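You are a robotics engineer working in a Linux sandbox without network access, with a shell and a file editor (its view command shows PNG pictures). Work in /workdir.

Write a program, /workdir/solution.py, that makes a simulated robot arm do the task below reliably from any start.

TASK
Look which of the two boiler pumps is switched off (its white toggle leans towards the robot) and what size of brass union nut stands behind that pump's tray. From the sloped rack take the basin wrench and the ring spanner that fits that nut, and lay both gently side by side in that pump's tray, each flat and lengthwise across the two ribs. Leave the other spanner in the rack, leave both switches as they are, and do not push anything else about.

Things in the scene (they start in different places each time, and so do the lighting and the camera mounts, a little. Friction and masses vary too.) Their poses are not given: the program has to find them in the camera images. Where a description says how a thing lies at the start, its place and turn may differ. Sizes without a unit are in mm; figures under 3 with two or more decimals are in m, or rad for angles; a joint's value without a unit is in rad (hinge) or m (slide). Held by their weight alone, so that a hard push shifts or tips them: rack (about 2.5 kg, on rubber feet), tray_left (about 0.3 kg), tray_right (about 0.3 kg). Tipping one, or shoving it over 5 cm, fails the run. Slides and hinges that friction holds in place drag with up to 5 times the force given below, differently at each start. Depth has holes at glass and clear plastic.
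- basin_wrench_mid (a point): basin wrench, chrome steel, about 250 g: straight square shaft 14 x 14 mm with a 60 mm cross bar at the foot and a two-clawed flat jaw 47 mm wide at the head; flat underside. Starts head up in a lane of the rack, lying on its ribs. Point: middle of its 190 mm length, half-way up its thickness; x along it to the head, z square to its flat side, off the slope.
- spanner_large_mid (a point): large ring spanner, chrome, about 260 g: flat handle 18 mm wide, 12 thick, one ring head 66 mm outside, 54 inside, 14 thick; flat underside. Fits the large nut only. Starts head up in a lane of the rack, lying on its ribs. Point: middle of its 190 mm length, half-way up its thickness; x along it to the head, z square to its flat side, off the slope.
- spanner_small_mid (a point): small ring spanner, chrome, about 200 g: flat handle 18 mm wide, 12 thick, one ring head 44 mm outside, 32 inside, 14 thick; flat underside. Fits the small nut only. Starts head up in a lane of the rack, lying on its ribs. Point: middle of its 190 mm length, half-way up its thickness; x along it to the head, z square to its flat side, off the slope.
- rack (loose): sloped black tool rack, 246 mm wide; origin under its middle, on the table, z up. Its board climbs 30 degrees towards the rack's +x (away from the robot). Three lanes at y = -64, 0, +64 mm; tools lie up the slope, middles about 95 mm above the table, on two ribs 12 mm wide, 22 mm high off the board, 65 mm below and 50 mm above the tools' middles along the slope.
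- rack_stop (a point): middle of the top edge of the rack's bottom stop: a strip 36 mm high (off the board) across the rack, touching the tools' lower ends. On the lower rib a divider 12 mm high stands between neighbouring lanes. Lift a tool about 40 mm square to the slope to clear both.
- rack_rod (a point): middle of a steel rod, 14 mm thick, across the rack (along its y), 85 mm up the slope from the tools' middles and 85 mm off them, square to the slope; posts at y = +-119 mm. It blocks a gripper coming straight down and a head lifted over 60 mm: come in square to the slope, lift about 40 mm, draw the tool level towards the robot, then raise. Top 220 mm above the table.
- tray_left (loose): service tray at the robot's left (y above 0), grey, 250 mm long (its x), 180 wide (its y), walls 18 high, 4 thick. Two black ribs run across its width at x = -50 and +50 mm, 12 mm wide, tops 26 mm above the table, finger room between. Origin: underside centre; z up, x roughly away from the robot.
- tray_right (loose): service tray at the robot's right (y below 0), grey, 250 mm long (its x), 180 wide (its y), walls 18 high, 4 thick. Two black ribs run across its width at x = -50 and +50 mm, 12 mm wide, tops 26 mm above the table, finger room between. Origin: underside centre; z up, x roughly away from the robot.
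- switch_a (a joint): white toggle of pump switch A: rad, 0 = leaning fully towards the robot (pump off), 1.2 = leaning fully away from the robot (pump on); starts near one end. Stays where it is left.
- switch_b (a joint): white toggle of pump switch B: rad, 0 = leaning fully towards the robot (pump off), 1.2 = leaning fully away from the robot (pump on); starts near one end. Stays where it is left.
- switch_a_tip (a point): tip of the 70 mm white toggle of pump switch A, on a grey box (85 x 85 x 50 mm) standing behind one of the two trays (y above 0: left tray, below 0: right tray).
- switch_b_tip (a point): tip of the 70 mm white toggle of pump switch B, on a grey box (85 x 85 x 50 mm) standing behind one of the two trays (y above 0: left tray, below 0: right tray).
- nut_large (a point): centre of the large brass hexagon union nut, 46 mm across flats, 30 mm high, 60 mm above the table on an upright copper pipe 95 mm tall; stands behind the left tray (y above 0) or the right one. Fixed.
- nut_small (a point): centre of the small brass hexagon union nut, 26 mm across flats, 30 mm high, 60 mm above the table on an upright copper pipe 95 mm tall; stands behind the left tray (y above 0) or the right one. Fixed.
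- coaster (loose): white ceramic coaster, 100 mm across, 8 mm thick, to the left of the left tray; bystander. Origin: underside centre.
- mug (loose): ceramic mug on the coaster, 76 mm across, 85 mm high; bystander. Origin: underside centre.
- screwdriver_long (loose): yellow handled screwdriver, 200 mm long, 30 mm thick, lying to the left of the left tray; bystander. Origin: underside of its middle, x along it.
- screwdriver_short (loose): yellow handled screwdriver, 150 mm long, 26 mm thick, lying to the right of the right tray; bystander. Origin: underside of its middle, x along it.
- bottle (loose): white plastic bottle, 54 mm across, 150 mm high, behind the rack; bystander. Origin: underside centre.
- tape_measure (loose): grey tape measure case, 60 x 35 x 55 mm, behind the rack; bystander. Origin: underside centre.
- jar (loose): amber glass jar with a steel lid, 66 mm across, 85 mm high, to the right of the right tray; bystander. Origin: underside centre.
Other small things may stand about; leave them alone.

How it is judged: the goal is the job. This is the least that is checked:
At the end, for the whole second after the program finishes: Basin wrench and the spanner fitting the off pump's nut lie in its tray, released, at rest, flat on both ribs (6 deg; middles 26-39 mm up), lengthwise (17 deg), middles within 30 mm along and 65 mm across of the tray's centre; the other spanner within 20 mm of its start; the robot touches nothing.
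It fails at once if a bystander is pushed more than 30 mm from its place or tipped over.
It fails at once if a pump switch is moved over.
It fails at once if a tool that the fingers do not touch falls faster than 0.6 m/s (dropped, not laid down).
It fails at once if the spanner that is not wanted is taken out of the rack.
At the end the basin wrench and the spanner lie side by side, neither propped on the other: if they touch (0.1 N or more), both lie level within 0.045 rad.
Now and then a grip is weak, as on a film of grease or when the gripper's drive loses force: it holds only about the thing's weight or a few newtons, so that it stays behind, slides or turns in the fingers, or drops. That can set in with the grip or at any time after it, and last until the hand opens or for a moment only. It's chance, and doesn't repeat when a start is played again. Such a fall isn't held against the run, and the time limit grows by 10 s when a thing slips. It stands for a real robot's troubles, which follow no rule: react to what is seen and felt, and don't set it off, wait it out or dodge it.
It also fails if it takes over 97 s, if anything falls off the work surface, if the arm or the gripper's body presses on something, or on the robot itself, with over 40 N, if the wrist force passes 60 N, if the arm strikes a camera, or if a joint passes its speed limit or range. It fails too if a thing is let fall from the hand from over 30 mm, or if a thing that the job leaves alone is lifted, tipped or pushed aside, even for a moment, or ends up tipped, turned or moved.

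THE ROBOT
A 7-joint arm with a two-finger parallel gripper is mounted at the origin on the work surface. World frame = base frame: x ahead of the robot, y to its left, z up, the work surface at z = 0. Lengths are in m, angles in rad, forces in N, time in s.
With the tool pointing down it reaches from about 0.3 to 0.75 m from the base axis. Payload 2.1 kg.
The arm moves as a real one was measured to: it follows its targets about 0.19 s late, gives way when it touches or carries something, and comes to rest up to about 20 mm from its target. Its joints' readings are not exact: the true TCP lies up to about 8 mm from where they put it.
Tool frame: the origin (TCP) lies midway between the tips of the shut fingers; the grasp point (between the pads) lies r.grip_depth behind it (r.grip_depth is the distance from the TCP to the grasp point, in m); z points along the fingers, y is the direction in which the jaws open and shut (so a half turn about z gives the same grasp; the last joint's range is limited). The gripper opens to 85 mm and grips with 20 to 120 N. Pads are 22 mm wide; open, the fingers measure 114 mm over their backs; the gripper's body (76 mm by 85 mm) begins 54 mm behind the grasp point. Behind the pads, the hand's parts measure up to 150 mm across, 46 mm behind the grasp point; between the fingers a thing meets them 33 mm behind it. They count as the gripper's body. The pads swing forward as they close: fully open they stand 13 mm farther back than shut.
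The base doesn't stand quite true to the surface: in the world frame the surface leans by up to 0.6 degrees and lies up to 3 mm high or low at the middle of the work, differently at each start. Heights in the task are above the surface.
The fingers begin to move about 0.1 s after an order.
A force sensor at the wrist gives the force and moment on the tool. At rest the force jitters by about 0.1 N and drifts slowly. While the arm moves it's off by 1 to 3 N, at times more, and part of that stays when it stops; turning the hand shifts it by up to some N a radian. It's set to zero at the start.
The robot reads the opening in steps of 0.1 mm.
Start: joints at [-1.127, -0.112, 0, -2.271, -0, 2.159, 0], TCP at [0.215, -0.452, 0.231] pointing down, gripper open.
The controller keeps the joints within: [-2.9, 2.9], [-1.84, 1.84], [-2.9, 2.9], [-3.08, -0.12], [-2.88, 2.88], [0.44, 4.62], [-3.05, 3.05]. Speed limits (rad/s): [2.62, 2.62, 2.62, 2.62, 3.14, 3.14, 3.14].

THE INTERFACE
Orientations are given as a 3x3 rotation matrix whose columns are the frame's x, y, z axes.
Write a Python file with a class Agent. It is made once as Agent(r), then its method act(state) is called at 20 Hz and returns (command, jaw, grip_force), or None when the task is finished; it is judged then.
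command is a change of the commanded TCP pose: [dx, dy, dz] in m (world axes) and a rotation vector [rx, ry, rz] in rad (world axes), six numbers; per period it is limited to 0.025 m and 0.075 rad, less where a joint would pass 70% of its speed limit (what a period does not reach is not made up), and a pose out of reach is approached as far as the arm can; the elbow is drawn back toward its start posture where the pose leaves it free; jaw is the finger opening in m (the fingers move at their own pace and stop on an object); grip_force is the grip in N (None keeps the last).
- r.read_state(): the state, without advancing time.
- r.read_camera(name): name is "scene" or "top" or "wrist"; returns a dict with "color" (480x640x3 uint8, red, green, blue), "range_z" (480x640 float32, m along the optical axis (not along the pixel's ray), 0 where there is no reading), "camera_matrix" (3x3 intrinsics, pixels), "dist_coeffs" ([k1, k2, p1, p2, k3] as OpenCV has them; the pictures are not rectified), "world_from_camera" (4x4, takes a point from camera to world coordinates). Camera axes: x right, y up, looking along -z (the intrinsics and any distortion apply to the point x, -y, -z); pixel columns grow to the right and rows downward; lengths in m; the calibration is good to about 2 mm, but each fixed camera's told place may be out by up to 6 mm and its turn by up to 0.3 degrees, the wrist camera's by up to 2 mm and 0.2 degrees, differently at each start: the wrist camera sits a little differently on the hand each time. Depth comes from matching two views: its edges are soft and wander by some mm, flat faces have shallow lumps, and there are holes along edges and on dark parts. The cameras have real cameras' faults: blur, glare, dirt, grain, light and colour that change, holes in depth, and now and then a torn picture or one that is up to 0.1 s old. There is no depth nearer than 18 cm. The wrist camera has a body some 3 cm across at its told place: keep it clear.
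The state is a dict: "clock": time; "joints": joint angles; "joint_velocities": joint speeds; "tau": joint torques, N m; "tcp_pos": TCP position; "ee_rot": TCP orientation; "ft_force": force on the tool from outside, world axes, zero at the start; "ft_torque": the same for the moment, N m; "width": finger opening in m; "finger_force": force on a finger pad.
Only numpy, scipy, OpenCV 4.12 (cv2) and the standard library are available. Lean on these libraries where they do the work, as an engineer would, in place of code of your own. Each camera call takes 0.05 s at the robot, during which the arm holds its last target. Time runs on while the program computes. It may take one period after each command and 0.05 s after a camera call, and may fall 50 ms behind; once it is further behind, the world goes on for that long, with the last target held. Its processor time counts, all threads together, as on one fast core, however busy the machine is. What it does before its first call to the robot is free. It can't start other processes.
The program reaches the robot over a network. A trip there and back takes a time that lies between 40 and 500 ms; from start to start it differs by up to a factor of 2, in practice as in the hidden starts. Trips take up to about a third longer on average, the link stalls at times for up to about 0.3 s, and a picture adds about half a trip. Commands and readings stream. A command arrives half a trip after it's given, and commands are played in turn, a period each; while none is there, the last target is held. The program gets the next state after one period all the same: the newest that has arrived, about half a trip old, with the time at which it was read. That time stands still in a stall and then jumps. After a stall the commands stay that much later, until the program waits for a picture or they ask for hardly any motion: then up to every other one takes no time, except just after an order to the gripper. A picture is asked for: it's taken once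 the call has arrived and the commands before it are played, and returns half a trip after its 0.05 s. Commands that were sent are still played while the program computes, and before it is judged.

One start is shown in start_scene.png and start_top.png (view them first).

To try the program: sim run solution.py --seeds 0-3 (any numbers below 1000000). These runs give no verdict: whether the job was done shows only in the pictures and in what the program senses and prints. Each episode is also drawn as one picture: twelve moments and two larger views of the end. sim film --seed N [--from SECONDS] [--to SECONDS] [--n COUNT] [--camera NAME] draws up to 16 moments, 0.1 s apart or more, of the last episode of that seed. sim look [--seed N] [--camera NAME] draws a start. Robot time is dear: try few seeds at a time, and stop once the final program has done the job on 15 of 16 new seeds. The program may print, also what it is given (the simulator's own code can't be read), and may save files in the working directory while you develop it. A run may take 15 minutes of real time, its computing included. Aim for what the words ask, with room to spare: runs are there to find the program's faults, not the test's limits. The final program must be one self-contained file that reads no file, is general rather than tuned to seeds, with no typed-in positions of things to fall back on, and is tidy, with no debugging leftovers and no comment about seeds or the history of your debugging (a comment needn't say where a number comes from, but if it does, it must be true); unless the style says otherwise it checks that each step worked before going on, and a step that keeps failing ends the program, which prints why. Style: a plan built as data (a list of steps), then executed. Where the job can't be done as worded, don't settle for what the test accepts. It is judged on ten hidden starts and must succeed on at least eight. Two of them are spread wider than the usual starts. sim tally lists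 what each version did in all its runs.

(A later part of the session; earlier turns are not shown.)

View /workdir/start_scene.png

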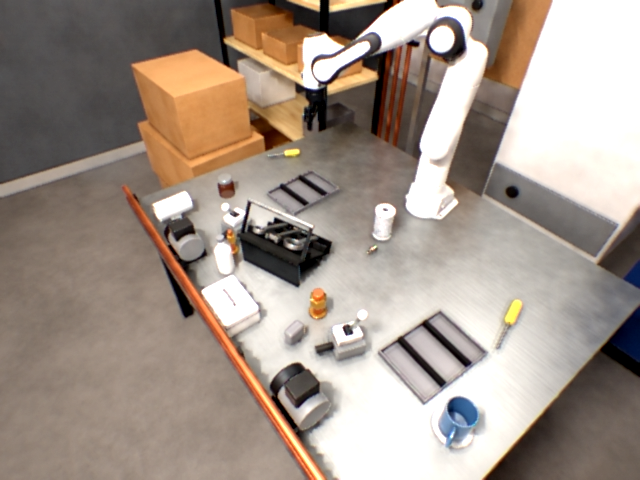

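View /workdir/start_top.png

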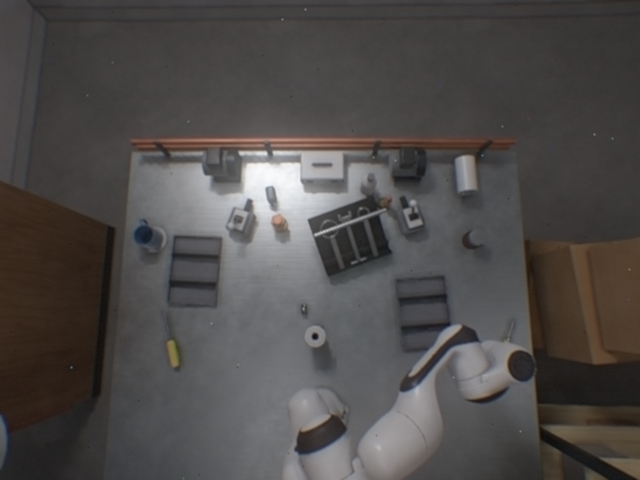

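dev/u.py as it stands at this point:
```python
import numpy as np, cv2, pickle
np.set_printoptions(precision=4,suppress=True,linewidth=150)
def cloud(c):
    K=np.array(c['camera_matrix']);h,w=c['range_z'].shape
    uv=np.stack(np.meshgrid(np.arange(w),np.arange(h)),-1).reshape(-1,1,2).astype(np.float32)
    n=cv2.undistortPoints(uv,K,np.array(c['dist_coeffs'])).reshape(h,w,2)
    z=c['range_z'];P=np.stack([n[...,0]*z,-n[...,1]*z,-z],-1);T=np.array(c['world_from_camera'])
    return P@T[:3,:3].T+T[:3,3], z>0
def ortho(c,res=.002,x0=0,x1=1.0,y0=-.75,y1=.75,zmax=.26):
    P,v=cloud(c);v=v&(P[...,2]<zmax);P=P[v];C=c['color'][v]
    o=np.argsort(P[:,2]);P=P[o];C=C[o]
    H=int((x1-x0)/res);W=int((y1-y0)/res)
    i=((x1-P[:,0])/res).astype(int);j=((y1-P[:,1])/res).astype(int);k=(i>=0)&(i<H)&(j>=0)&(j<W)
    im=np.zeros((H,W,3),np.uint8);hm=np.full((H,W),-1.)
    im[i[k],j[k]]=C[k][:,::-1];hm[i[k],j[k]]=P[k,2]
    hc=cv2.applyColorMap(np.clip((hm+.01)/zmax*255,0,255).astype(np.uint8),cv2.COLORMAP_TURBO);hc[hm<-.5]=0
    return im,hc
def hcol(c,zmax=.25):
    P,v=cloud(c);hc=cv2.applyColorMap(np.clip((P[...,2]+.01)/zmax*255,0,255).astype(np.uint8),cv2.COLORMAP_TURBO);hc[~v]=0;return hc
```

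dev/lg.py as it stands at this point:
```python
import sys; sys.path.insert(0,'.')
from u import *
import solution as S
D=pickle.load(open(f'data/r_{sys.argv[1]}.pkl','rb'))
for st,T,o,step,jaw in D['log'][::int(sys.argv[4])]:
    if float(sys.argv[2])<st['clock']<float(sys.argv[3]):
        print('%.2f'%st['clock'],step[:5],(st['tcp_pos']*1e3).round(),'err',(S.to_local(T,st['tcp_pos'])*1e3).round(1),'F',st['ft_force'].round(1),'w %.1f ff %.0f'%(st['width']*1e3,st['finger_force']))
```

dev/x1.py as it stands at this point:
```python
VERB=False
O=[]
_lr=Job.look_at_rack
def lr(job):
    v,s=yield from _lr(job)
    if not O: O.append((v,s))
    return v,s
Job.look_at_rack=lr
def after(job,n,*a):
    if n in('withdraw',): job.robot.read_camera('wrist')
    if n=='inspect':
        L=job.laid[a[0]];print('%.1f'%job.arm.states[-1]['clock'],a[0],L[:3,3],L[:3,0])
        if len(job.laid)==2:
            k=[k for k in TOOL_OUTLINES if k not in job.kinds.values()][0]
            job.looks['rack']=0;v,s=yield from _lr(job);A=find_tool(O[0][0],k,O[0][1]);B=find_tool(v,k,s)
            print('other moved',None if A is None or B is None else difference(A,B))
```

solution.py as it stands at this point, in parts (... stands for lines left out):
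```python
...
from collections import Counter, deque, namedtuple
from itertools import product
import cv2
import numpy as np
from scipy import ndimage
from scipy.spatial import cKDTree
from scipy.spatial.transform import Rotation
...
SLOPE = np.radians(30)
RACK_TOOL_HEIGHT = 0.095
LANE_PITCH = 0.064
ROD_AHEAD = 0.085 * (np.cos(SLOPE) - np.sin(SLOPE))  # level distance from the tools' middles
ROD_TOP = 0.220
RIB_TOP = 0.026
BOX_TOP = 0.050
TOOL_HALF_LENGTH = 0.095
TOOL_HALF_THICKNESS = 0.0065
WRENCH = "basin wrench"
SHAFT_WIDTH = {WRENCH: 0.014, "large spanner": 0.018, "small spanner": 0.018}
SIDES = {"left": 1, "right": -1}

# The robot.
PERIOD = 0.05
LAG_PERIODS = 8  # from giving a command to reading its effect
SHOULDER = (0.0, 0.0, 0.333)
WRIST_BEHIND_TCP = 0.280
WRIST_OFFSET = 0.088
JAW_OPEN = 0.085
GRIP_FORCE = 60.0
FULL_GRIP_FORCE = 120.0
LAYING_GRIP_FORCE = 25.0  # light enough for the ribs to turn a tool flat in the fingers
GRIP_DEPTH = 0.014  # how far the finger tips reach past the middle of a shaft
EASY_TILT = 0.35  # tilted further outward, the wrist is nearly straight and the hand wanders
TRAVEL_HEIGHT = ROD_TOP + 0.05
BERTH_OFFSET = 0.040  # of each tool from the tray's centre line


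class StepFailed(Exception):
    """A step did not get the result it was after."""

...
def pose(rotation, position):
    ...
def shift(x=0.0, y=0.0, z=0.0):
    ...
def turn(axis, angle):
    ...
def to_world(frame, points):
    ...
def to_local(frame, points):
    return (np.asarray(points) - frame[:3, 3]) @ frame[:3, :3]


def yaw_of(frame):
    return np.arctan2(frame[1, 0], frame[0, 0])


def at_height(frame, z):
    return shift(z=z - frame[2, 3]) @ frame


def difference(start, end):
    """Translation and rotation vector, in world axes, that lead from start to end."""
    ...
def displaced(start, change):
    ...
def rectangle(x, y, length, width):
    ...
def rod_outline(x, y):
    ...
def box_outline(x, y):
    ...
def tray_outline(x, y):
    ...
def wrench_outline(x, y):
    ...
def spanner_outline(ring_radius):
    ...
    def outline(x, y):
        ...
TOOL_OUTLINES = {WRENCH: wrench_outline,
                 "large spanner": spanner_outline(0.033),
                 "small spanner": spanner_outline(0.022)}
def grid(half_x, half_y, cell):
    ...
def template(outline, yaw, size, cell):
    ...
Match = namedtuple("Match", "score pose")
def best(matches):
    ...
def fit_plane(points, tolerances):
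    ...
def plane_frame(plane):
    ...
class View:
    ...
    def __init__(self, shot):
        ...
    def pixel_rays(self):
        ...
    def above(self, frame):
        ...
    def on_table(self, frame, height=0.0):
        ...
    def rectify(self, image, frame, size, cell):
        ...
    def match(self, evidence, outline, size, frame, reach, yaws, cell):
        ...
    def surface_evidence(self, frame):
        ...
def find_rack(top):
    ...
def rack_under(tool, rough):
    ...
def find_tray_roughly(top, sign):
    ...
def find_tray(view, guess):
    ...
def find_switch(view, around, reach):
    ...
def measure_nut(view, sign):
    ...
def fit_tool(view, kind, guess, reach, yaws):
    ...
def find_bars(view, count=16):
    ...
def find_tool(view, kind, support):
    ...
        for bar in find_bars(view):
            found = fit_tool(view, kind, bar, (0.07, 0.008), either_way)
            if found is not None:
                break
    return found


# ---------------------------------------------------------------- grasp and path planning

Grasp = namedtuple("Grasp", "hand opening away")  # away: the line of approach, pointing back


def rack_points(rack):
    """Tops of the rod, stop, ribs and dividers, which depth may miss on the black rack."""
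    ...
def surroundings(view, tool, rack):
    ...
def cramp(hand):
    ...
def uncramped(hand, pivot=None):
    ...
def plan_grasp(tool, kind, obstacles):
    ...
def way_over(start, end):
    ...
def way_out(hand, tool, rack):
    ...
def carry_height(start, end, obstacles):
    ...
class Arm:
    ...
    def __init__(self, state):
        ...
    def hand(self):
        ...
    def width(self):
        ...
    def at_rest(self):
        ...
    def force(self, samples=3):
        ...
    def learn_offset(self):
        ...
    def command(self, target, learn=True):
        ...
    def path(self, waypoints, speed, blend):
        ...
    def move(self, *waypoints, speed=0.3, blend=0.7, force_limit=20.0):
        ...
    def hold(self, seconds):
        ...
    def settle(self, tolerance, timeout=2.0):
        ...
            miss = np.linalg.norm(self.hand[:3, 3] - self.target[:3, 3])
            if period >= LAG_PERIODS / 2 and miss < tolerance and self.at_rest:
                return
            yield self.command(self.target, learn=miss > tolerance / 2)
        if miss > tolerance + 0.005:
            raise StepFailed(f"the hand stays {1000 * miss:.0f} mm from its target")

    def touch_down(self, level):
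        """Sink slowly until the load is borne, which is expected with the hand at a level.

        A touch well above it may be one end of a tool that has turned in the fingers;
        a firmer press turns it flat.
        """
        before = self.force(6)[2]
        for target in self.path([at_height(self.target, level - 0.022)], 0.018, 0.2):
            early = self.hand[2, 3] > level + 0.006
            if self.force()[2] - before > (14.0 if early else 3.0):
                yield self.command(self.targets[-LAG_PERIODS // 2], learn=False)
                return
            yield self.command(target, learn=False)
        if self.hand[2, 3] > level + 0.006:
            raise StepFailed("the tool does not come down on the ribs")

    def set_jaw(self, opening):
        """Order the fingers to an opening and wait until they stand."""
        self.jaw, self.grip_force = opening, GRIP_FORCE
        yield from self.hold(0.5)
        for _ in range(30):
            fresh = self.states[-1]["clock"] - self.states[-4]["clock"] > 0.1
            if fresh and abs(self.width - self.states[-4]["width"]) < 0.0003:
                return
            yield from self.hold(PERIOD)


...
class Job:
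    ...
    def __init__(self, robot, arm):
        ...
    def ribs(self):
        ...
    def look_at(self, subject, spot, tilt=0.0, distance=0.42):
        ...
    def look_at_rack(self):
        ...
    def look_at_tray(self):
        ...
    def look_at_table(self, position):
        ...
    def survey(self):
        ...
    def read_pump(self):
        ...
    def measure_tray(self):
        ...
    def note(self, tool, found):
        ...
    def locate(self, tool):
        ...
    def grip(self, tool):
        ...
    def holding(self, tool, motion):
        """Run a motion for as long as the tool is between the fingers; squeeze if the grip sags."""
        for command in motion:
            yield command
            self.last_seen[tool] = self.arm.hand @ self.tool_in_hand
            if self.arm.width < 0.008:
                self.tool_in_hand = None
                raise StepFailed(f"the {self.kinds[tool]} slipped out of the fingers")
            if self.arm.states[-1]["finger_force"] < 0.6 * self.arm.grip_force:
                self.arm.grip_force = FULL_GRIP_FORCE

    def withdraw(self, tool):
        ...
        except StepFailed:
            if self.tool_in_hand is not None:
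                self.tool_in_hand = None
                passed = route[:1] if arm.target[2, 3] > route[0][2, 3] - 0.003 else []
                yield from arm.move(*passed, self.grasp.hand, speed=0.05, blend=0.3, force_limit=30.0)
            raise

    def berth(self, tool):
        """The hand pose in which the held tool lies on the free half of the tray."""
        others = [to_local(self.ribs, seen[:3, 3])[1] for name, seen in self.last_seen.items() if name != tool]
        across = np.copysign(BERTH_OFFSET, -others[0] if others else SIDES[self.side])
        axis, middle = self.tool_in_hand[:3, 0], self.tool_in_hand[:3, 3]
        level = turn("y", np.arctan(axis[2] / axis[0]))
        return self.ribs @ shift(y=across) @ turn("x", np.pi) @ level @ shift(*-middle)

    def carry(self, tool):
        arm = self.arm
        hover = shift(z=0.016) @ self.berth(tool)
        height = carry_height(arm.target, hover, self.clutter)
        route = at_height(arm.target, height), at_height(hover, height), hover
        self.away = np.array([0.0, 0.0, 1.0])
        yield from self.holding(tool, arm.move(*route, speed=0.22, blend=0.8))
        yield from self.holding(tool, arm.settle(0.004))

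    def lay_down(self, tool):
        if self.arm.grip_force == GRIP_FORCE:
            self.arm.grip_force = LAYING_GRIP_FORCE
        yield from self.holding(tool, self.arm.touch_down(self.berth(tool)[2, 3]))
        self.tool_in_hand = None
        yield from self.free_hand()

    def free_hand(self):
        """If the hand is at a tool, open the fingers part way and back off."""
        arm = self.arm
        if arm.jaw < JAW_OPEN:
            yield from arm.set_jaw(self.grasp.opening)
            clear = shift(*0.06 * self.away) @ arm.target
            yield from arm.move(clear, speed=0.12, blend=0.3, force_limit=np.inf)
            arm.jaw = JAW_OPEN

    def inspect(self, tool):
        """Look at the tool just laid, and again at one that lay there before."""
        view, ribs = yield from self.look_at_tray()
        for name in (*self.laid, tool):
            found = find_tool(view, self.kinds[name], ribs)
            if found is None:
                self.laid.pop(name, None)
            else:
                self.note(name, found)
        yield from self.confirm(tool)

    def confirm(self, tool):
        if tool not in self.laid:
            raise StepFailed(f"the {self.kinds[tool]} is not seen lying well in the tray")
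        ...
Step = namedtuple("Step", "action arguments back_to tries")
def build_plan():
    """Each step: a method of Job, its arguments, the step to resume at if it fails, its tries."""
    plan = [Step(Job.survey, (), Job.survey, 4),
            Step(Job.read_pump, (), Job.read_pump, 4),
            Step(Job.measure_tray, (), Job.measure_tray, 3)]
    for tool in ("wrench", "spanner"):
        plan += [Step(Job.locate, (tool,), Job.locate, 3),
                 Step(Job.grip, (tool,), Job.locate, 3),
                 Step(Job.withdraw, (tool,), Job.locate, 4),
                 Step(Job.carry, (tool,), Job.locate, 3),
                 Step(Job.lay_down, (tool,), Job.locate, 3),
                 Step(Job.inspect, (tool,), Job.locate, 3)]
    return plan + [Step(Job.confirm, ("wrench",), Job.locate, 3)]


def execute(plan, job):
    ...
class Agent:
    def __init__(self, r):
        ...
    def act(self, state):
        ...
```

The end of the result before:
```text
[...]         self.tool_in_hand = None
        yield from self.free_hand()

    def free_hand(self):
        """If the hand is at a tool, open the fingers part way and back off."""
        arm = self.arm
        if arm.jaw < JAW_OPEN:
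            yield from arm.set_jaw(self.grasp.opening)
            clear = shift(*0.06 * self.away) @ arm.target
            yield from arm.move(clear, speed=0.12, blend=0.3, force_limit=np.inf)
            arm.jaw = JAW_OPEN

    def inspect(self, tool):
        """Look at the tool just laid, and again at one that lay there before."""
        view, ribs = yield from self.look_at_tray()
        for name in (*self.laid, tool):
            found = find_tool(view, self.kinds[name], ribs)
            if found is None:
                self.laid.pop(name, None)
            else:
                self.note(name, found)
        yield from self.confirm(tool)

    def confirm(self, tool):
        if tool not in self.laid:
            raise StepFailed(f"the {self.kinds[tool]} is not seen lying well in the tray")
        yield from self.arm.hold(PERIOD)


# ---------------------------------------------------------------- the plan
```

```bash
cd /workdir; cat > dev/t4.py <<'E'
import sys,glob; sys.path.insert(0,'.')
from u import *
import solution as S
ims=[]
for f in sorted(glob.glob('data/r_*')):
  D=pickle.load(open(f,'rb'));c=D['shots'][0];C=np.linalg.inv(S.pose(c['st']['ee_rot'],c['st']['tcp_pos']))@c['world_from_camera']
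  for c in D['shots']:
    if c['step'][:4]!='with': continue
    v=S.View(c);P=S.to_world(C@np.linalg.inv(v.camera),v.points[v.valid]);w=.007 if 'wrench' in c['step'] else .009
    im=np.zeros((140,140,3),np.uint8)
    for ch,(o,y) in enumerate(((C[:3,3],-w),(S.to_world(C,(.055,0,0)),w))):
        t=(y-o[1])/(P[:,1]-o[1]);Q=(o+t[:,None]*(P-o))[(t>0)&(t<1)];i=((Q[:,2]+.07)*1e3).astype(int);j=((Q[:,0]+.13)*1e3).astype(int);k=(i>=0)&(i<140)&(j>=0)&(j<140);im[i[k],j[k],ch]=255
    im=cv2.resize(im,None,fx=3,fy=3,interpolation=0)
    E=S.to_world(c['tih'],[(-.095,0,-.0065),(0,0,-.0065),(0,0,.0065),(-.095,0,.0065)]);cv2.polylines(im,[np.int32((E[:,[0,2]]+(.13,.07))*3e3)],True,(0,0,255));ims.append(im)
cv2.imwrite('pics/a.png',np.vstack([np.hstack(ims[i:i+4]) for i in range(0,12,4)]))
E
python3 dev/t4.py
```

View /workdir/pics/a.png

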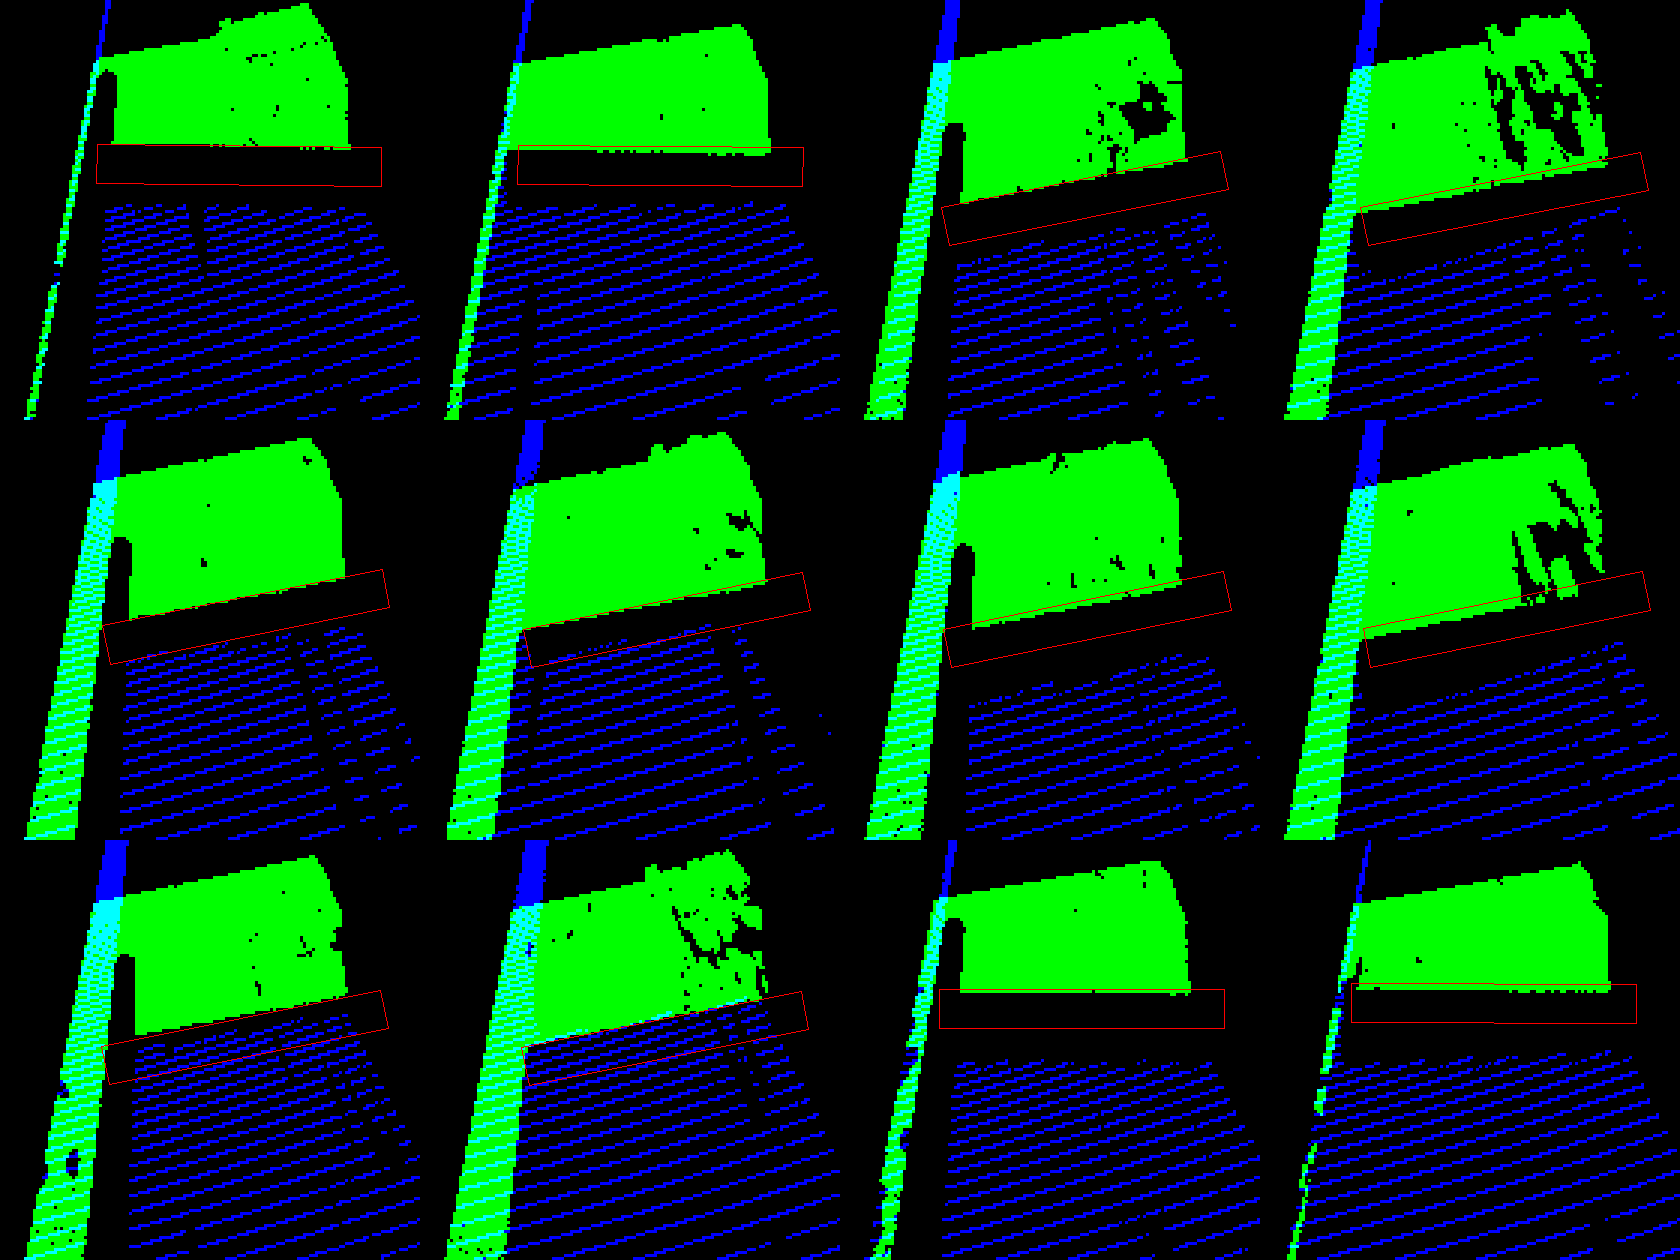

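```bash
cd /workdir; python3 - <<'E'
s=open('solution.py').read()
def rep(a,b):
    global s
    assert s.count(a)==1,a
    s=s.replace(a,b)
rep("LAYING_GRIP_FORCE = 25.0  # light enough for the ribs to turn a tool flat in the fingers\n","")
rep("JAW_OPEN = 0.085\n","STEREO_BASE = 0.055  # from the wrist camera to the second lens that its depth comes from\nJAW_OPEN = 0.085\n")
rep("0.6 * self.arm.grip_force","0.6 * GRIP_FORCE")
rep("# ---------------------------------------------------------------- grasp and",'''def find_held_shaft(view, camera_on_hand, kind):
    """Frame in the hand where the held shaft passes between the pads, x along it; or None.

    The shaft is too near for depth, but it hides what lies behind it from the second lens.
    So the rays from that lens to the points that do have depth trace its upper far edge.
    """
    lens = to_world(camera_on_hand, (STEREO_BASE, 0, 0))
    rays = to_world(camera_on_hand @ np.linalg.inv(view.camera), view.points[view.valid]) - lens
    to_far_side = SHAFT_WIDTH[kind] / 2 - lens[1]
    rays = rays[rays[:, 1] > to_far_side]
    x, _, z = (lens + rays * to_far_side / rays[:, 1:2]).T
    cell, half = 0.001, 0.12
    edges = np.arange(-half, half, cell)
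    clear = np.minimum(np.histogram2d(x, z, (edges, edges))[0], 1)
    pitches, levels = np.radians(np.arange(-60, 61)), np.arange(-0.04, 0.006, cell)
    pitch, level, along = np.meshgrid(pitches, levels, np.arange(-0.075, -0.02, 0.002), indexing="ij")

    def clear_share(off_edge):
        off = off_edge - TOOL_HALF_THICKNESS
        spots = np.array([along * np.cos(pitch) + off * np.sin(pitch),
                          level - along * np.sin(pitch) + off * np.cos(pitch)])
        return clear[tuple(np.int32((spots + half) / cell))].mean(axis=-1)

    contrast = np.mean([clear_share(-gap) - clear_share(gap) for gap in (0.0007, 0.002, 0.004)], axis=0)
    row, column = np.unravel_index(contrast.argmax(), contrast.shape)
    return shift(z=levels[column]) @ turn("y", pitches[row]) if contrast.max() > 0.55 else None


# ---------------------------------------------------------------- grasp and''')
a=s.index("    def berth");b=s.index("    def free_hand")
s=s[:a]+'''    def berth(self, tool):
        """The hand pose in which the held tool lies level on the free half of the tray."""
        taken = [to_local(self.ribs, seen[:3, 3])[1]
                 for name, seen in self.last_seen.items() if name != tool]
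        across = np.copysign(BERTH_OFFSET, -taken[0] if taken else SIDES[self.side])
        level = turn("y", np.clip(-pitch_of(self.tool_in_hand), -MAX_LAYING_TILT, MAX_LAYING_TILT))
        middle = self.tool_in_hand[:3, 3]
        return self.ribs @ shift(y=across) @ turn("x", np.pi) @ level @ shift(*-middle)

    def carry(self, tool):
        arm = self.arm
        above = shift(z=0.10) @ self.berth(tool)
        height = carry_height(arm.target, above, self.clutter)
        route = at_height(arm.target, height), at_height(above, height), above
        self.away = np.array([0.0, 0.0, 1.0])
        yield from self.holding(tool, arm.move(*route, speed=0.22, blend=0.8))

    def check_hold(self, tool):
        """See whether the tool has turned or sunk in the fingers, so as to lay it level anyway."""
        yield from self.holding(tool, self.arm.hold(0.1))
        view = View(self.robot.read_camera("wrist"))
        shaft = find_held_shaft(view, self.camera_on_hand, self.kinds[tool])
        if shaft is None:
            print(f"The {self.kinds[tool]} is not clearly seen in the hand; laying it by feel.")
            return
        turned = pitch_of(shaft) - pitch_of(self.tool_in_hand)
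        along, _, off = to_local(shaft, self.tool_in_hand[:3, 3])
        if abs(turned) > np.radians(4) or abs(off) > 0.006:
            print(f"The {self.kinds[tool]} sits {np.degrees(turned):.0f} deg and "
                  f"{1000 * off:.0f} mm off in the hand; allowing for it.")
            self.tool_in_hand = shaft @ shift(x=along)

    def lay_down(self, tool):
        arm, berth = self.arm, self.berth(tool)
        droop = TOOL_HALF_LENGTH * abs((berth @ self.tool_in_hand)[2, 0])
        yield from self.holding(tool, arm.move(shift(z=0.014 + droop) @ berth, speed=0.15, blend=0.5))
        yield from self.holding(tool, arm.settle(0.004))
        yield from self.holding(tool, arm.touch_down(berth[2, 3]))
        self.tool_in_hand = None
        yield from self.free_hand()

'''+s[b:]
rep("def at_height(",'''def pitch_of(frame):
    """Turn about y of the line along the frame's x axis, whichever way that axis points."""
    return -np.arctan(frame[2, 0] / frame[0, 0])


def at_height(''')
rep("TRAVEL_HEIGHT =","MAX_LAYING_TILT = 0.65  # keeps the camera and the hand's body off the tray\nTRAVEL_HEIGHT =")
rep("                 Step(Job.lay_down,","                 Step(Job.check_hold, (tool,), Job.locate, 3),\n                 Step(Job.lay_down,")
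a=s.index("    def touch_down");b=s.index("    def set_jaw")
s=s[:a]+'''    def touch_down(self, level):
        """Sink slowly until the load is borne, which is expected with the hand at a level.

        A touch well above that level may be one end of the tool only, and must be firmer to count.
        """
        before = self.force(6)[2]
        for target in self.path([at_height(self.target, level - 0.025)], 0.018, 0.2):
            early = self.hand[2, 3] > level + 0.007
            if self.force()[2] - before > (12.0 if early else 3.0):
                break
            yield self.command(target, learn=False)
        rest = self.hand[2, 3]
        for target in self.path([at_height(self.target, rest - 0.005)], 0.1, 0.1):
            yield self.command(target, learn=False)  # stop pressing before the fingers open
        if rest > level + 0.015:
            raise StepFailed("the tool does not come down on the ribs")

'''+s[b:]
open('solution.py','w').write(s)
E
cat solution.py dev/tail.py dev/x4.py > dbg.py; echo "VERB=False" >> dbg.py; sim run dbg.py --seeds 25; f=$(ls -t data/r_*|head -1); f=${f#data/r_}; python3 dev/lg.py ${f%.pkl} 0 99 5 | grep lay_d
cat > dev/x5.py <<'E'
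VERB=False
_pg=plan_grasp
def plan_grasp(tool,kind,obs):
    g=_pg(tool,kind,obs)
    if tool[2,3]<.06: g=Grasp(g.hand@shift(z=-.014)@turn('y',.55 if kind==WRENCH else -.55)@shift(z=.01),g.opening,g.away);T.append(1)
    return g
T=[];once=set()
def after(job,n,*a):
    if n=='inspect' and a not in once:
        once.add(a);job.laid.pop(a[0]);R.append(1);raise StepFailed('harness')
    if n=='withdraw' and T: T.clear();job.tool_in_hand=shift(z=-.014)@turn('x',np.pi)
    yield from ()
R=[];_n=Job.note
def note(job,t,f):
    _n(job,t,f)
    if R: R.clear();job.laid.pop(t,None)
Job.note=note
E
cat solution.py dev/tail.py dev/x5.py > dbg.py; sim run dbg.py --seeds 22;  f=$(ls -t data/r_*|head -1); f=${f#data/r_}; python3 dev/lg.py ${f%.pkl} 35 99 8 | grep lay_d
```

```text
seed 25: ran (62.92 s, 0.82 s of it while the program computed)
  peaks (forces smoothed over 0.04 s; joint_speed as a share of its limit): {'wrist_N': 6.43, 'joint_speed': 0.43}
  printed:
    The right pump is off; its nut takes the small spanner.
    The basin wrench sits 23 deg and -0 mm off in the hand; allowing for it.
    Step 'withdraw spanner' failed (1 of 4): the small spanner slipped out of the fingers.
    The small spanner sits -19 deg and -2 mm off in the hand; allowing for it.
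    Both tools lie in the tray.
    data/r_321721.pkl j4min -2.75 j6max 2.98 |j7| 1.44
seed 25 drawn, picture: /workdir/pics/film_47_25.png
1 run
21.44 lay_d [ 345. -451.  123.] err [-0.8 -4.7  1.2] F [ 0.4 -0.2 -2.1] w 12.6 ff 60
21.69 lay_d [ 348. -453.  123.] err [  4.2  -2.2 -28.3] F [ 0.7 -0.1 -2.1] w 12.6 ff 60
21.93 lay_d [ 342. -452.  111.] err [ -6.7  -3.2 -51.8] F [ 0.3 -0.2 -1.9] w 12.6 ff 61
22.18 lay_d [ 337. -446.   76.] err [ -8.8 -10.8 -30.5] F [ 0.2 -0.4 -2.2] w 12.6 ff 60
22.43 lay_d [ 344. -446.   44.] err [  4.2 -10.5  -1.1] F [ 1.   0.6 -3.4] w 12.6 ff 60
22.69 lay_d [ 345. -451.   38.] err [ 5.4 -5.3  5. ] F [ 0.1 -0.3 -1.7] w 12.6 ff 60
22.94 lay_d [ 344. -454.   40.] err [ 3.6 -2.2  3.6] F [ 0.4 -0.1 -2.3] w 12.6 ff 60
23.19 lay_d [ 343. -455.   41.] err [ 2.  -1.8  3.4] F [ 0.3 -0.3 -2.8] w 12.6 ff 60
23.44 lay_d [ 343. -456.   42.] err [ 1.5 -1.   1.7] F [ 0.6  0.1 -1.8] w 12.6 ff 60
23.69 lay_d [ 343. -456.   43.] err [ 1.  -0.5 -0.2] F [ 0.3 -0.  -2.1] w 12.6 ff 60
23.94 lay_d [ 342. -457.   43.] err [-0.2 -0.1 -4.6] F [ 0.4 -0.1 -2.1] w 12.6 ff 60
24.18 lay_d [ 342. -456.   42.] err [-1.  -0.5 -8. ] F [ 0.1 -0.1 -2.2] w 12.6 ff 60
24.44 lay_d [ 341. -455.   38.] err [-2.1 -1.9 -8.8] F [-0.1 -0.2 -2.2] w 12.6 ff 60
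24.69 lay_d [ 340. -453.   34.] err [-3.3 -3.8 -8.7] F [ 0.6 -0.  -2.6] w 12.6 ff 60
24.93 lay_d [ 338. -452.   30.] err [-4.3 -5.  -9.4] F [ 0.2  0.1 -2.2] w 12.6 ff 60
25.18 lay_d [ 338. -452.   28.] err [ -5.   -5.1 -11. ] F [-0.5  0.8  1.4] w 12.6 ff 61
25.44 lay_d [ 338. -452.   27.] err [-3.6 -5.1 -4.2] F [-0.7  1.1  2.8] w 12.6 ff 61
25.68 lay_d [ 339. -453.   28.] err [-3.3 -4.3 -4.7] F [ 0.1 -0.3 -0.3] w 15.1 ff 0
25.94 lay_d [ 340. -455.   29.] err [-2.5 -2.5 -5.9] F [ 0.4 -0.3  0.2] w 49.9 ff 0
26.19 lay_d [ 340. -455.   29.] err [-1.5 -2.4 -1.3] F [ 0.3 -0.2  0.1] w 50.0 ff 0
26.44 lay_d [ 340. -455.   29.] err [ 4.4 -2.9 26.5] F [ 0.2 -0.   0.3] w 50.0 ff 0
26.69 lay_d [ 344. -459.   34.] err [11.2  1.6 45.7] F [-0.2 -0.1 -0.6] w 50.0 ff 0
53.96 lay_d [ 327. -375.  124.] err [ 5.1 -4.9  0.1] F [ 0.4 -0.2 -2.9] w 16.6 ff 60
54.52 lay_d [ 328. -375.  124.] err [ -0.9  -4.  -10.8] F [ 0.4  0.  -2.3] w 16.6 ff 60
54.77 lay_d [ 330. -379.  119.] err [ -9.5   1.1 -39.9] F [ 0.7 -0.1 -1.1] w 16.6 ff 60
55.01 lay_d [ 330. -385.   92.] err [ -7.1   7.3 -42.2] F [ 0.5 -1.1 -1.8] w 16.6 ff 60
55.27 lay_d [ 327. -384.   56.] err [ -4.2   4.4 -11. ] F [-0.4 -0.2 -3. ] w 16.6 ff 60
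55.51 lay_d [ 323. -382.   42.] err [-4.6  1.8  3.2] F [-0.1 -0.3 -2.9] w 16.6 ff 60
55.77 lay_d [ 326. -381.   41.] err [-1.4  0.8  3. ] F [ 0.5 -0.1 -2.2] w 16.6 ff 60
56.02 lay_d [ 326. -380.   41.] err [-1.1  0.6  2.5] F [ 0.5  0.1 -2. ] w 16.6 ff 60
56.26 lay_d [ 327. -380.   41.] err [-1.5  0.8 -1.7] F [ 0.4 -0.  -2.4] w 16.6 ff 60
56.52 lay_d [ 327. -381.   41.] err [-2.  1. -6.] F [ 0.3  0.  -2.3] w 16.6 ff 60
56.76 lay_d [ 327. -380.   38.] err [-2.5  0.3 -8.1] F [ 0.5 -0.5 -2.5] w 16.6 ff 60
57.02 lay_d [ 327. -379.   33.] err [-2.5 -0.2 -7.6] F [ 0.2 -0.6 -2.8] w 16.6 ff 60
57.27 lay_d [ 327. -379.   29.] err [-2.5 -0.5 -7.4] F [ 0.7 -0.4 -2.4] w 16.6 ff 60
57.52 lay_d [ 327. -379.   25.] err [-2.2 -0.6 -6.2] F [-0.6  1.7  3.7] w 16.6 ff 61
57.76 lay_d [ 327. -379.   25.] err [-1.9 -0.7 -4.7] F [-0.6  1.6  3.4] w 16.6 ff 61
58.02 lay_d [ 327. -379.   25.] err [-1.4 -0.2 -4.7] F [0.3 0.3 0.1] w 36.1 ff 0
58.27 lay_d [ 328. -379.   25.] err [-1.1  0.1 -4.7] F [ 0.7 -0.1  0.3] w 50.0 ff 0
58.52 lay_d [ 328. -379.   25.] err [ 1.8 -0.3 10. ] F [0.3 0.3 0.4] w 50.0 ff 0
58.77 lay_d [ 328. -380.   26.] err [ 7.5 -0.8 39. ] F [ 0.2  0.1 -0.4] w 50.0 ff 0
59.01 lay_d [ 331. -383.   42.] err [ 9.9  2.9 37.4] F [ 0.3  0.3 -0.4] w 50.0 ff 0
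seed 22: ran (93.08 s, 1.3 s of it while the program computed)
  peaks (forces smoothed over 0.04 s; joint_speed as a share of its limit): {'wrist_N': 13.27, 'joint_speed': 0.7}
  printed:
    The right pump is off; its nut takes the small spanner.
    Step 'inspect wrench' failed (1 of 3): harness.
    The basin wrench sits -32 deg and -5 mm off in the hand; allowing for it.
    The small spanner sits 8 deg and 3 mm off in the hand; allowing for it.
    Step 'inspect spanner' failed (1 of 3): harness.
    The small spanner sits 31 deg and -10 mm off in the hand; allowing for it.
    Both tools lie in the tray.
    data/r_312940.pkl j4min -2.79 j6max 3.01 |j7| 2.40
seed 22 drawn, picture: /workdir/pics/film_48_22.png
1 run
39.33 lay_d [ 376. -320.  115.] err [ -3.4  -3.4 -12.8] F [ 1.4 -1.  -2.2] w 12.5 ff 60
39.73 lay_d [ 386. -323.  102.] err [ 20.7  -2.  -38.9] F [ 1.4  0.2 -1.6] w 12.5 ff 61
40.13 lay_d [ 382. -317.   70.] err [  9.8  -6.8 -25. ] F [ 1.6 -0.8 -1.3] w 12.5 ff 61
40.53 lay_d [ 379. -321.   58.] err [  1.9  -2.6 -16.5] F [ 1.8 -0.8 -2.1] w 12.5 ff 61
40.94 lay_d [ 381. -322.   59.] err [  4.4  -2.1 -15.9] F [ 2.1 -1.4 -1.8] w 12.5 ff 61
41.33 lay_d [ 381. -323.   51.] err [-0.2 -1.8 -8.8] F [ 1.5 -1.3 -1.8] w 12.5 ff 61
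41.74 lay_d [ 383. -327.   45.] err [-0.7  1.3 -2.1] F [ 1.7 -1.2 -1.8] w 12.5 ff 61
42.14 lay_d [ 385. -327.   44.] err [ 0.7  0.8 -0.7] F [ 1.8 -0.9 -2. ] w 12.5 ff 61
42.53 lay_d [ 386. -327.   44.] err [ 4.5  0.9 -6.2] F [ 1.9 -0.6 -1.5] w 12.5 ff 61
42.93 lay_d [ 385. -326.   37.] err [ 4.3  0.3 -7.1] F [ 1.4 -1.4 -1.8] w 12.5 ff 61
43.33 lay_d [ 385. -326.   30.] err [ 4.5  0.3 -7.1] F [ 1.8 -1.1 -1.6] w 12.5 ff 61
43.73 lay_d [ 387. -327.   28.] err [ 3.8  0.7 -3.5] F [ 0.3 -0.   3.3] w 12.5 ff 61
44.13 lay_d [ 388. -328.   28.] err [ 5.3  1.4 -3.2] F [ 2.  -0.8  0.6] w 32.1 ff 0
44.53 lay_d [ 388. -329.   29.] err [3.7 2.3 0.8] F [ 1.4 -1.2  0.7] w 50.0 ff 0
44.93 lay_d [ 389. -329.   29.] err [-20.4   1.8  39.7] F [ 1.3 -0.3  0.1] w 50.0 ff 0
62.79 lay_d [ 394. -248.  118.] err [-6.2 -3.1 -9.7] F [ 0.6 -0.7 -2. ] w 16.8 ff 58
63.20 lay_d [ 395. -246.  108.] err [-19.6  -4.2 -54.8] F [ 1.  -0.6 -1. ] w 16.8 ff 58
63.59 lay_d [ 392. -245.   54.] err [-12.3  -5.3 -19.3] F [ 1.1  0.1 -2.9] w 16.8 ff 58
63.99 lay_d [ 395. -248.   30.] err [-0.7 -3.8  2.2] F [ 0.7 -0.5 -2.8] w 16.8 ff 58
64.40 lay_d [ 397. -251.   31.] err [ 1.2 -1.4 -0. ] F [ 0.9 -1.  -2. ] w 16.8 ff 58
64.79 lay_d [ 397. -251.   31.] err [-0.  -0.9 -3.9] F [ 1.  -0.5 -2.1] w 16.8 ff 58
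65.19 lay_d [ 396. -251.   30.] err [-2.8 -0.8 -8.9] F [ 1.2 -0.7 -2.2] w 16.8 ff 58
65.59 lay_d [ 395. -250.   26.] err [ -5.1  -0.9 -12.1] F [-0.4 -0.   2.2] w 16.8 ff 59
66.00 lay_d [ 395. -250.   26.] err [ -7.4  -0.7 -18.2] F [-0.8  1.   6.1] w 16.8 ff 59
66.40 lay_d [ 395. -250.   25.] err [ -9.6  -0.6 -24.4] F [-2.1  1.7 10.5] w 16.8 ff 60
66.79 lay_d [ 395. -251.   25.] err [-1.5 -0.5 -4.2] F [-3.   1.9 12.9] w 16.8 ff 60
67.19 lay_d [ 397. -252.   26.] err [-0.1 -0.1 -5.8] F [ 1.1 -0.5  0.7] w 36.2 ff 0
67.59 lay_d [ 397. -252.   25.] err [ 1.4 -0.4 -1.3] F [ 1.  -0.5  0.5] w 50.0 ff 0
67.99 lay_d [ 398. -253.   26.] err [17.3 -0.6 41.2] F [ 0.9 -0.3  0.3] w 50.0 ff 0
82.37 lay_d [ 398. -249.  110.] err [-4.4 -2.   9.7] F [ 1.1 -0.6 -2.4] w 16.5 ff 61
82.77 lay_d [ 397. -249.  110.] err [ -7.7  -1.3 -23. ] F [ 1.9 -0.9 -2.1] w 16.5 ff 61
83.17 lay_d [ 384. -242.   90.] err [-31.3  -4.3 -28.4] F [-0.1 -0.8 -1.2] w 16.5 ff 62
83.57 lay_d [ 387. -242.   47.] err [-7.6 -6.   4.9] F [ 2.  -0.5 -3. ] w 16.5 ff 62
83.97 lay_d [ 393. -245.   40.] err [ 1.5 -4.4  7.6] F [ 0.4 -0.5 -2.6] w 16.5 ff 62
84.37 lay_d [ 393. -246.   42.] err [ 0.3 -3.7  5.2] F [ 0.8 -0.4 -2.3] w 16.5 ff 62
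84.77 lay_d [ 394. -248.   47.] err [-0.9 -2.4  0.6] F [ 0.7 -0.3 -2.4] w 16.5 ff 62
85.17 lay_d [ 394. -249.   47.] err [-2.6 -0.8 -3.3] F [ 0.5 -0.6 -2.2] w 16.5 ff 62
85.57 lay_d [ 394. -249.   44.] err [-5.5 -0.7 -6.4] F [ 0.5 -0.4 -2.4] w 16.5 ff 62
85.97 lay_d [ 392. -248.   38.] err [-8.  -0.9 -6.6] F [ 0.6 -0.7 -2. ] w 16.5 ff 62
86.37 lay_d [ 390. -248.   33.] err [-10.   -0.9  -7.3] F [ 0.5 -0.7 -2. ] w 16.5 ff 62
86.77 lay_d [ 390. -248.   27.] err [-10.6  -0.7  -8.2] F [-1.1  0.6  2.1] w 16.5 ff 62
87.17 lay_d [ 390. -248.   27.] err [-6.6 -0.8 -1.8] F [-0.9  0.7  2.4] w 16.5 ff 62
87.57 lay_d [ 392. -250.   28.] err [-5.4  0.1 -3.7] F [ 1.  -0.6  0.1] w 50.0 ff 0
87.97 lay_d [ 392. -250.   28.] err [ 5.4 -0.2 14.2] F [ 0.8 -0.6  0.3] w 50.0 ff 0
88.37 lay_d [ 398. -253.   36.] err [26.3  0.7 37.4] F [ 0.6 -0.2  0.2] w 50.0 ff 0
```

```bash
cd /workdir; cat > dev/t5.py <<'E'
import sys,glob; sys.path.insert(0,'.')
from u import *
import solution as S
ims=[]
for f in sys.argv[1:]:
  D=pickle.load(open(f,'rb'));c=D['shots'][0];C=np.linalg.inv(S.pose(c['st']['ee_rot'],c['st']['tcp_pos']))@c['world_from_camera']
  v=np.array([abs(l[0]['joint_velocities']) for l in D['log']]);i=v.max(1).argmax();print(D['log'][i][3],D['log'][i][0]['clock'],v[i],D['log'][i][0]['joints'])
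  for c in D['shots']:
    if c['step'][:4]!='chec': continue
    v=S.View(c);P=S.to_world(C@np.linalg.inv(v.camera),v.points[v.valid]);w=.007 if 'wrench' in c['step'] else .009
    im=np.zeros((160,160,3),np.uint8);o=S.to_world(C,(.055,0,0))
    t=(w-o[1])/(P[:,1]-o[1]);Q=(o+t[:,None]*(P-o))[(t>0)&(t<1)];i=((Q[:,2]+.07)*1e3).astype(int);j=((Q[:,0]+.13)*1e3).astype(int);k=(i>=0)&(i<160)&(j>=0)&(j<160);im[i[k],j[k],1]=255
    im=cv2.resize(im,None,fx=3,fy=3,interpolation=0)
    T=S.find_held_shaft(v,C,c['kinds'][c['step'].split()[1]])
    for T,col in ((c['tih'],(0,0,255)),(T,(255,0,255))):
      if T is not None: E=S.to_world(T,[(-.095,0,-.0065),(0,0,-.0065),(0,0,.0065),(-.095,0,.0065)]);cv2.polylines(im,[np.int32((E[:,[0,2]]+(.13,.07))*3e3)],True,col)
    ims.append(cv2.resize(np.hstack([c['color'][...,::-1],hcol(c,.16),im]),None,fx=.55,fy=.55,interpolation=cv2.INTER_AREA))
if len(ims)%2: ims.append(ims[0]*0)
cv2.imwrite('pics/a.png',np.vstack([np.hstack(ims[i:i+2]) for i in range(0,len(ims),2)]))
E
python3 dev/t5.py data/r_312940.pkl data/r_321721.pkl; python3 dev/lg.py 321721 35.5 39 2
```

View /workdir/pics/a.png

```text
carry wrench 37.9917 [0.2421 0.0988 0.0809 0.009  2.2048 0.353  1.9635] [-0.5064  0.0106 -0.1778 -2.6073  0.7161  2.9068 -1.1401]
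locate wrench 7.6333 [0.1619 0.3845 0.5961 0.4089 0.0511 0.4342 1.3508] [-0.7109 -0.4837  0.3206 -2.5283  0.156   2.3591 -0.1295]
35.52 grip  [ 477. -178.  125.] err [ -3.4  -0.2 -16.9] F [-0.  -0.2  0.5] w 50.0 ff 0
35.62 grip  [ 477. -179.  123.] err [ -4.3   0.5 -20.1] F [-0.2 -0.1  0.4] w 50.0 ff 0
35.73 grip  [ 478. -181.  120.] err [ -5.1   1.6 -21.7] F [-0.3 -0.2  0.2] w 50.0 ff 0
35.82 grip  [ 479. -183.  116.] err [ -5.6   2.2 -22.8] F [0.6 0.1 0.3] w 50.0 ff 0
35.92 grip  [ 481. -184.  111.] err [ -5.7   2.4 -22.6] F [0.  0.1 0.5] w 50.0 ff 0
36.02 grip  [ 484. -186.  106.] err [ -5.3   2.3 -20.2] F [ 0.1 -0.4  0.4] w 50.0 ff 0
36.12 grip  [ 486. -188.  101.] err [ -4.4   2.  -16.1] F [ 0.4 -0.6  0. ] w 50.0 ff 0
36.23 grip  [ 489. -189.   96.] err [ -3.2   1.6 -10.9] F [-0.1 -0.3  0.1] w 50.0 ff 0
36.28 grip  [ 490. -190.   94.] err [-2.6  1.3 -8.1] F [-0.3 -0.4 -0.1] w 50.0 ff 0
36.42 grip  [ 493. -191.   89.] err [-1.5  0.7 -2.9] F [-0.1 -0.3 -0.1] w 50.0 ff 0
36.52 grip  [ 494. -191.   87.] err [-0.9  0.1 -0.9] F [ 0.  -0.5  0.2] w 50.0 ff 0
36.62 grip  [ 495. -191.   87.] err [-0.4 -0.5 -0.4] F [-0.1 -0.1  0.1] w 50.0 ff 0
36.72 grip  [ 495. -191.   87.] err [ 0.1 -0.7 -0.5] F [ 0.  -0.   0.3] w 50.0 ff 0
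36.83 grip  [ 496. -191.   88.] err [ 0.5 -0.8 -0.6] F [-0.2 -0.1  0.5] w 50.0 ff 0
36.92 grip  [ 496. -192.   88.] err [ 0.6 -0.8 -0.6] F [-0.  -0.   0.4] w 50.0 ff 0
37.02 grip  [ 496. -192.   88.] err [ 0.8 -0.8 -0.6] F [-0.1 -0.3 -0.1] w 50.0 ff 0
37.12 grip  [ 496. -192.   88.] err [ 0.9 -0.7 -0.6] F [ 0.1 -0.3  0.4] w 49.5 ff 0
37.23 grip  [ 496. -192.   88.] err [ 1.  -0.7 -0.6] F [0.3 0.1 0.3] w 35.5 ff 0
37.33 grip  [ 496. -192.   88.] err [ 1.2 -1.  -0.6] F [0.2 1.9 1.5] w 20.5 ff 1
37.42 grip  [ 497. -191.   88.] err [ 1.3 -1.6 -0.9] F [-1.9  1.1  3.2] w 16.6 ff 61
37.52 withd [ 497. -191.   88.] err [ 1.3 -1.6 -0.8] F [-1.4  1.   2.8] w 16.6 ff 61
37.62 withd [ 497. -191.   88.] err [ 1.6 -1.5  1.7] F [0.4 0.3 0.7] w 17.8 ff 11
37.73 withd [ 497. -191.   88.] err [ 2.4 -1.5  7.3] F [-0.2  0.5  0.7] w 17.9 ff 7
37.82 withd [ 497. -191.   88.] err [ 3.3 -1.5 13.7] F [-0.1  0.4  0.8] w 17.9 ff 7
37.92 withd [ 497. -191.   88.] err [ 4.2 -1.5 20.2] F [-0.2  0.5  0.4] w 17.9 ff 7
38.02 withd [ 497. -191.   88.] err [ 5.1 -1.7 26.6] F [-0.5  0.   0.2] w 17.9 ff 7
38.12 withd [ 497. -191.   88.] err [ 6.3 -2.1 32.8] F [-0.7 -0.7 -0.7] w 17.9 ff 7
38.22 withd [ 498. -192.   90.] err [ 8.7 -2.2 37.7] F [-0.5 -1.3 -0.8] w 17.9 ff 7
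38.33 withd [ 498. -192.   95.] err [12.7 -2.3 39.1] F [-0.1 -0.8 -0.9] w 17.9 ff 7
38.42 withd [ 498. -191.  101.] err [18.5 -2.4 36.8] F [ 0.  -1.3  0.1] w 17.9 ff 6
38.52 withd [ 496. -190.  106.] err [25.1 -2.5 32.6] F [-0.3 -0.9  0.3] w 17.9 ff 4
38.62 withd [ 494. -188.  113.] err [31.  -2.6 27.1] F [-0.4 -0.9  0.6] w 10.8 ff 0
38.73 withd [ 491. -185.  119.] err [28.4 -3.  20.1] F [-0.4 -0.5 -0. ] w 0.0 ff 0
38.82 withd [ 486. -182.  122.] err [23.9 -3.  15.6] F [-0.3 -0.6  1.1] w 0.0 ff 0
38.92 withd [ 480. -178.  123.] err [17.3 -2.6 12.5] F [0.1 0.2 0.9] w 0.0 ff 0
```

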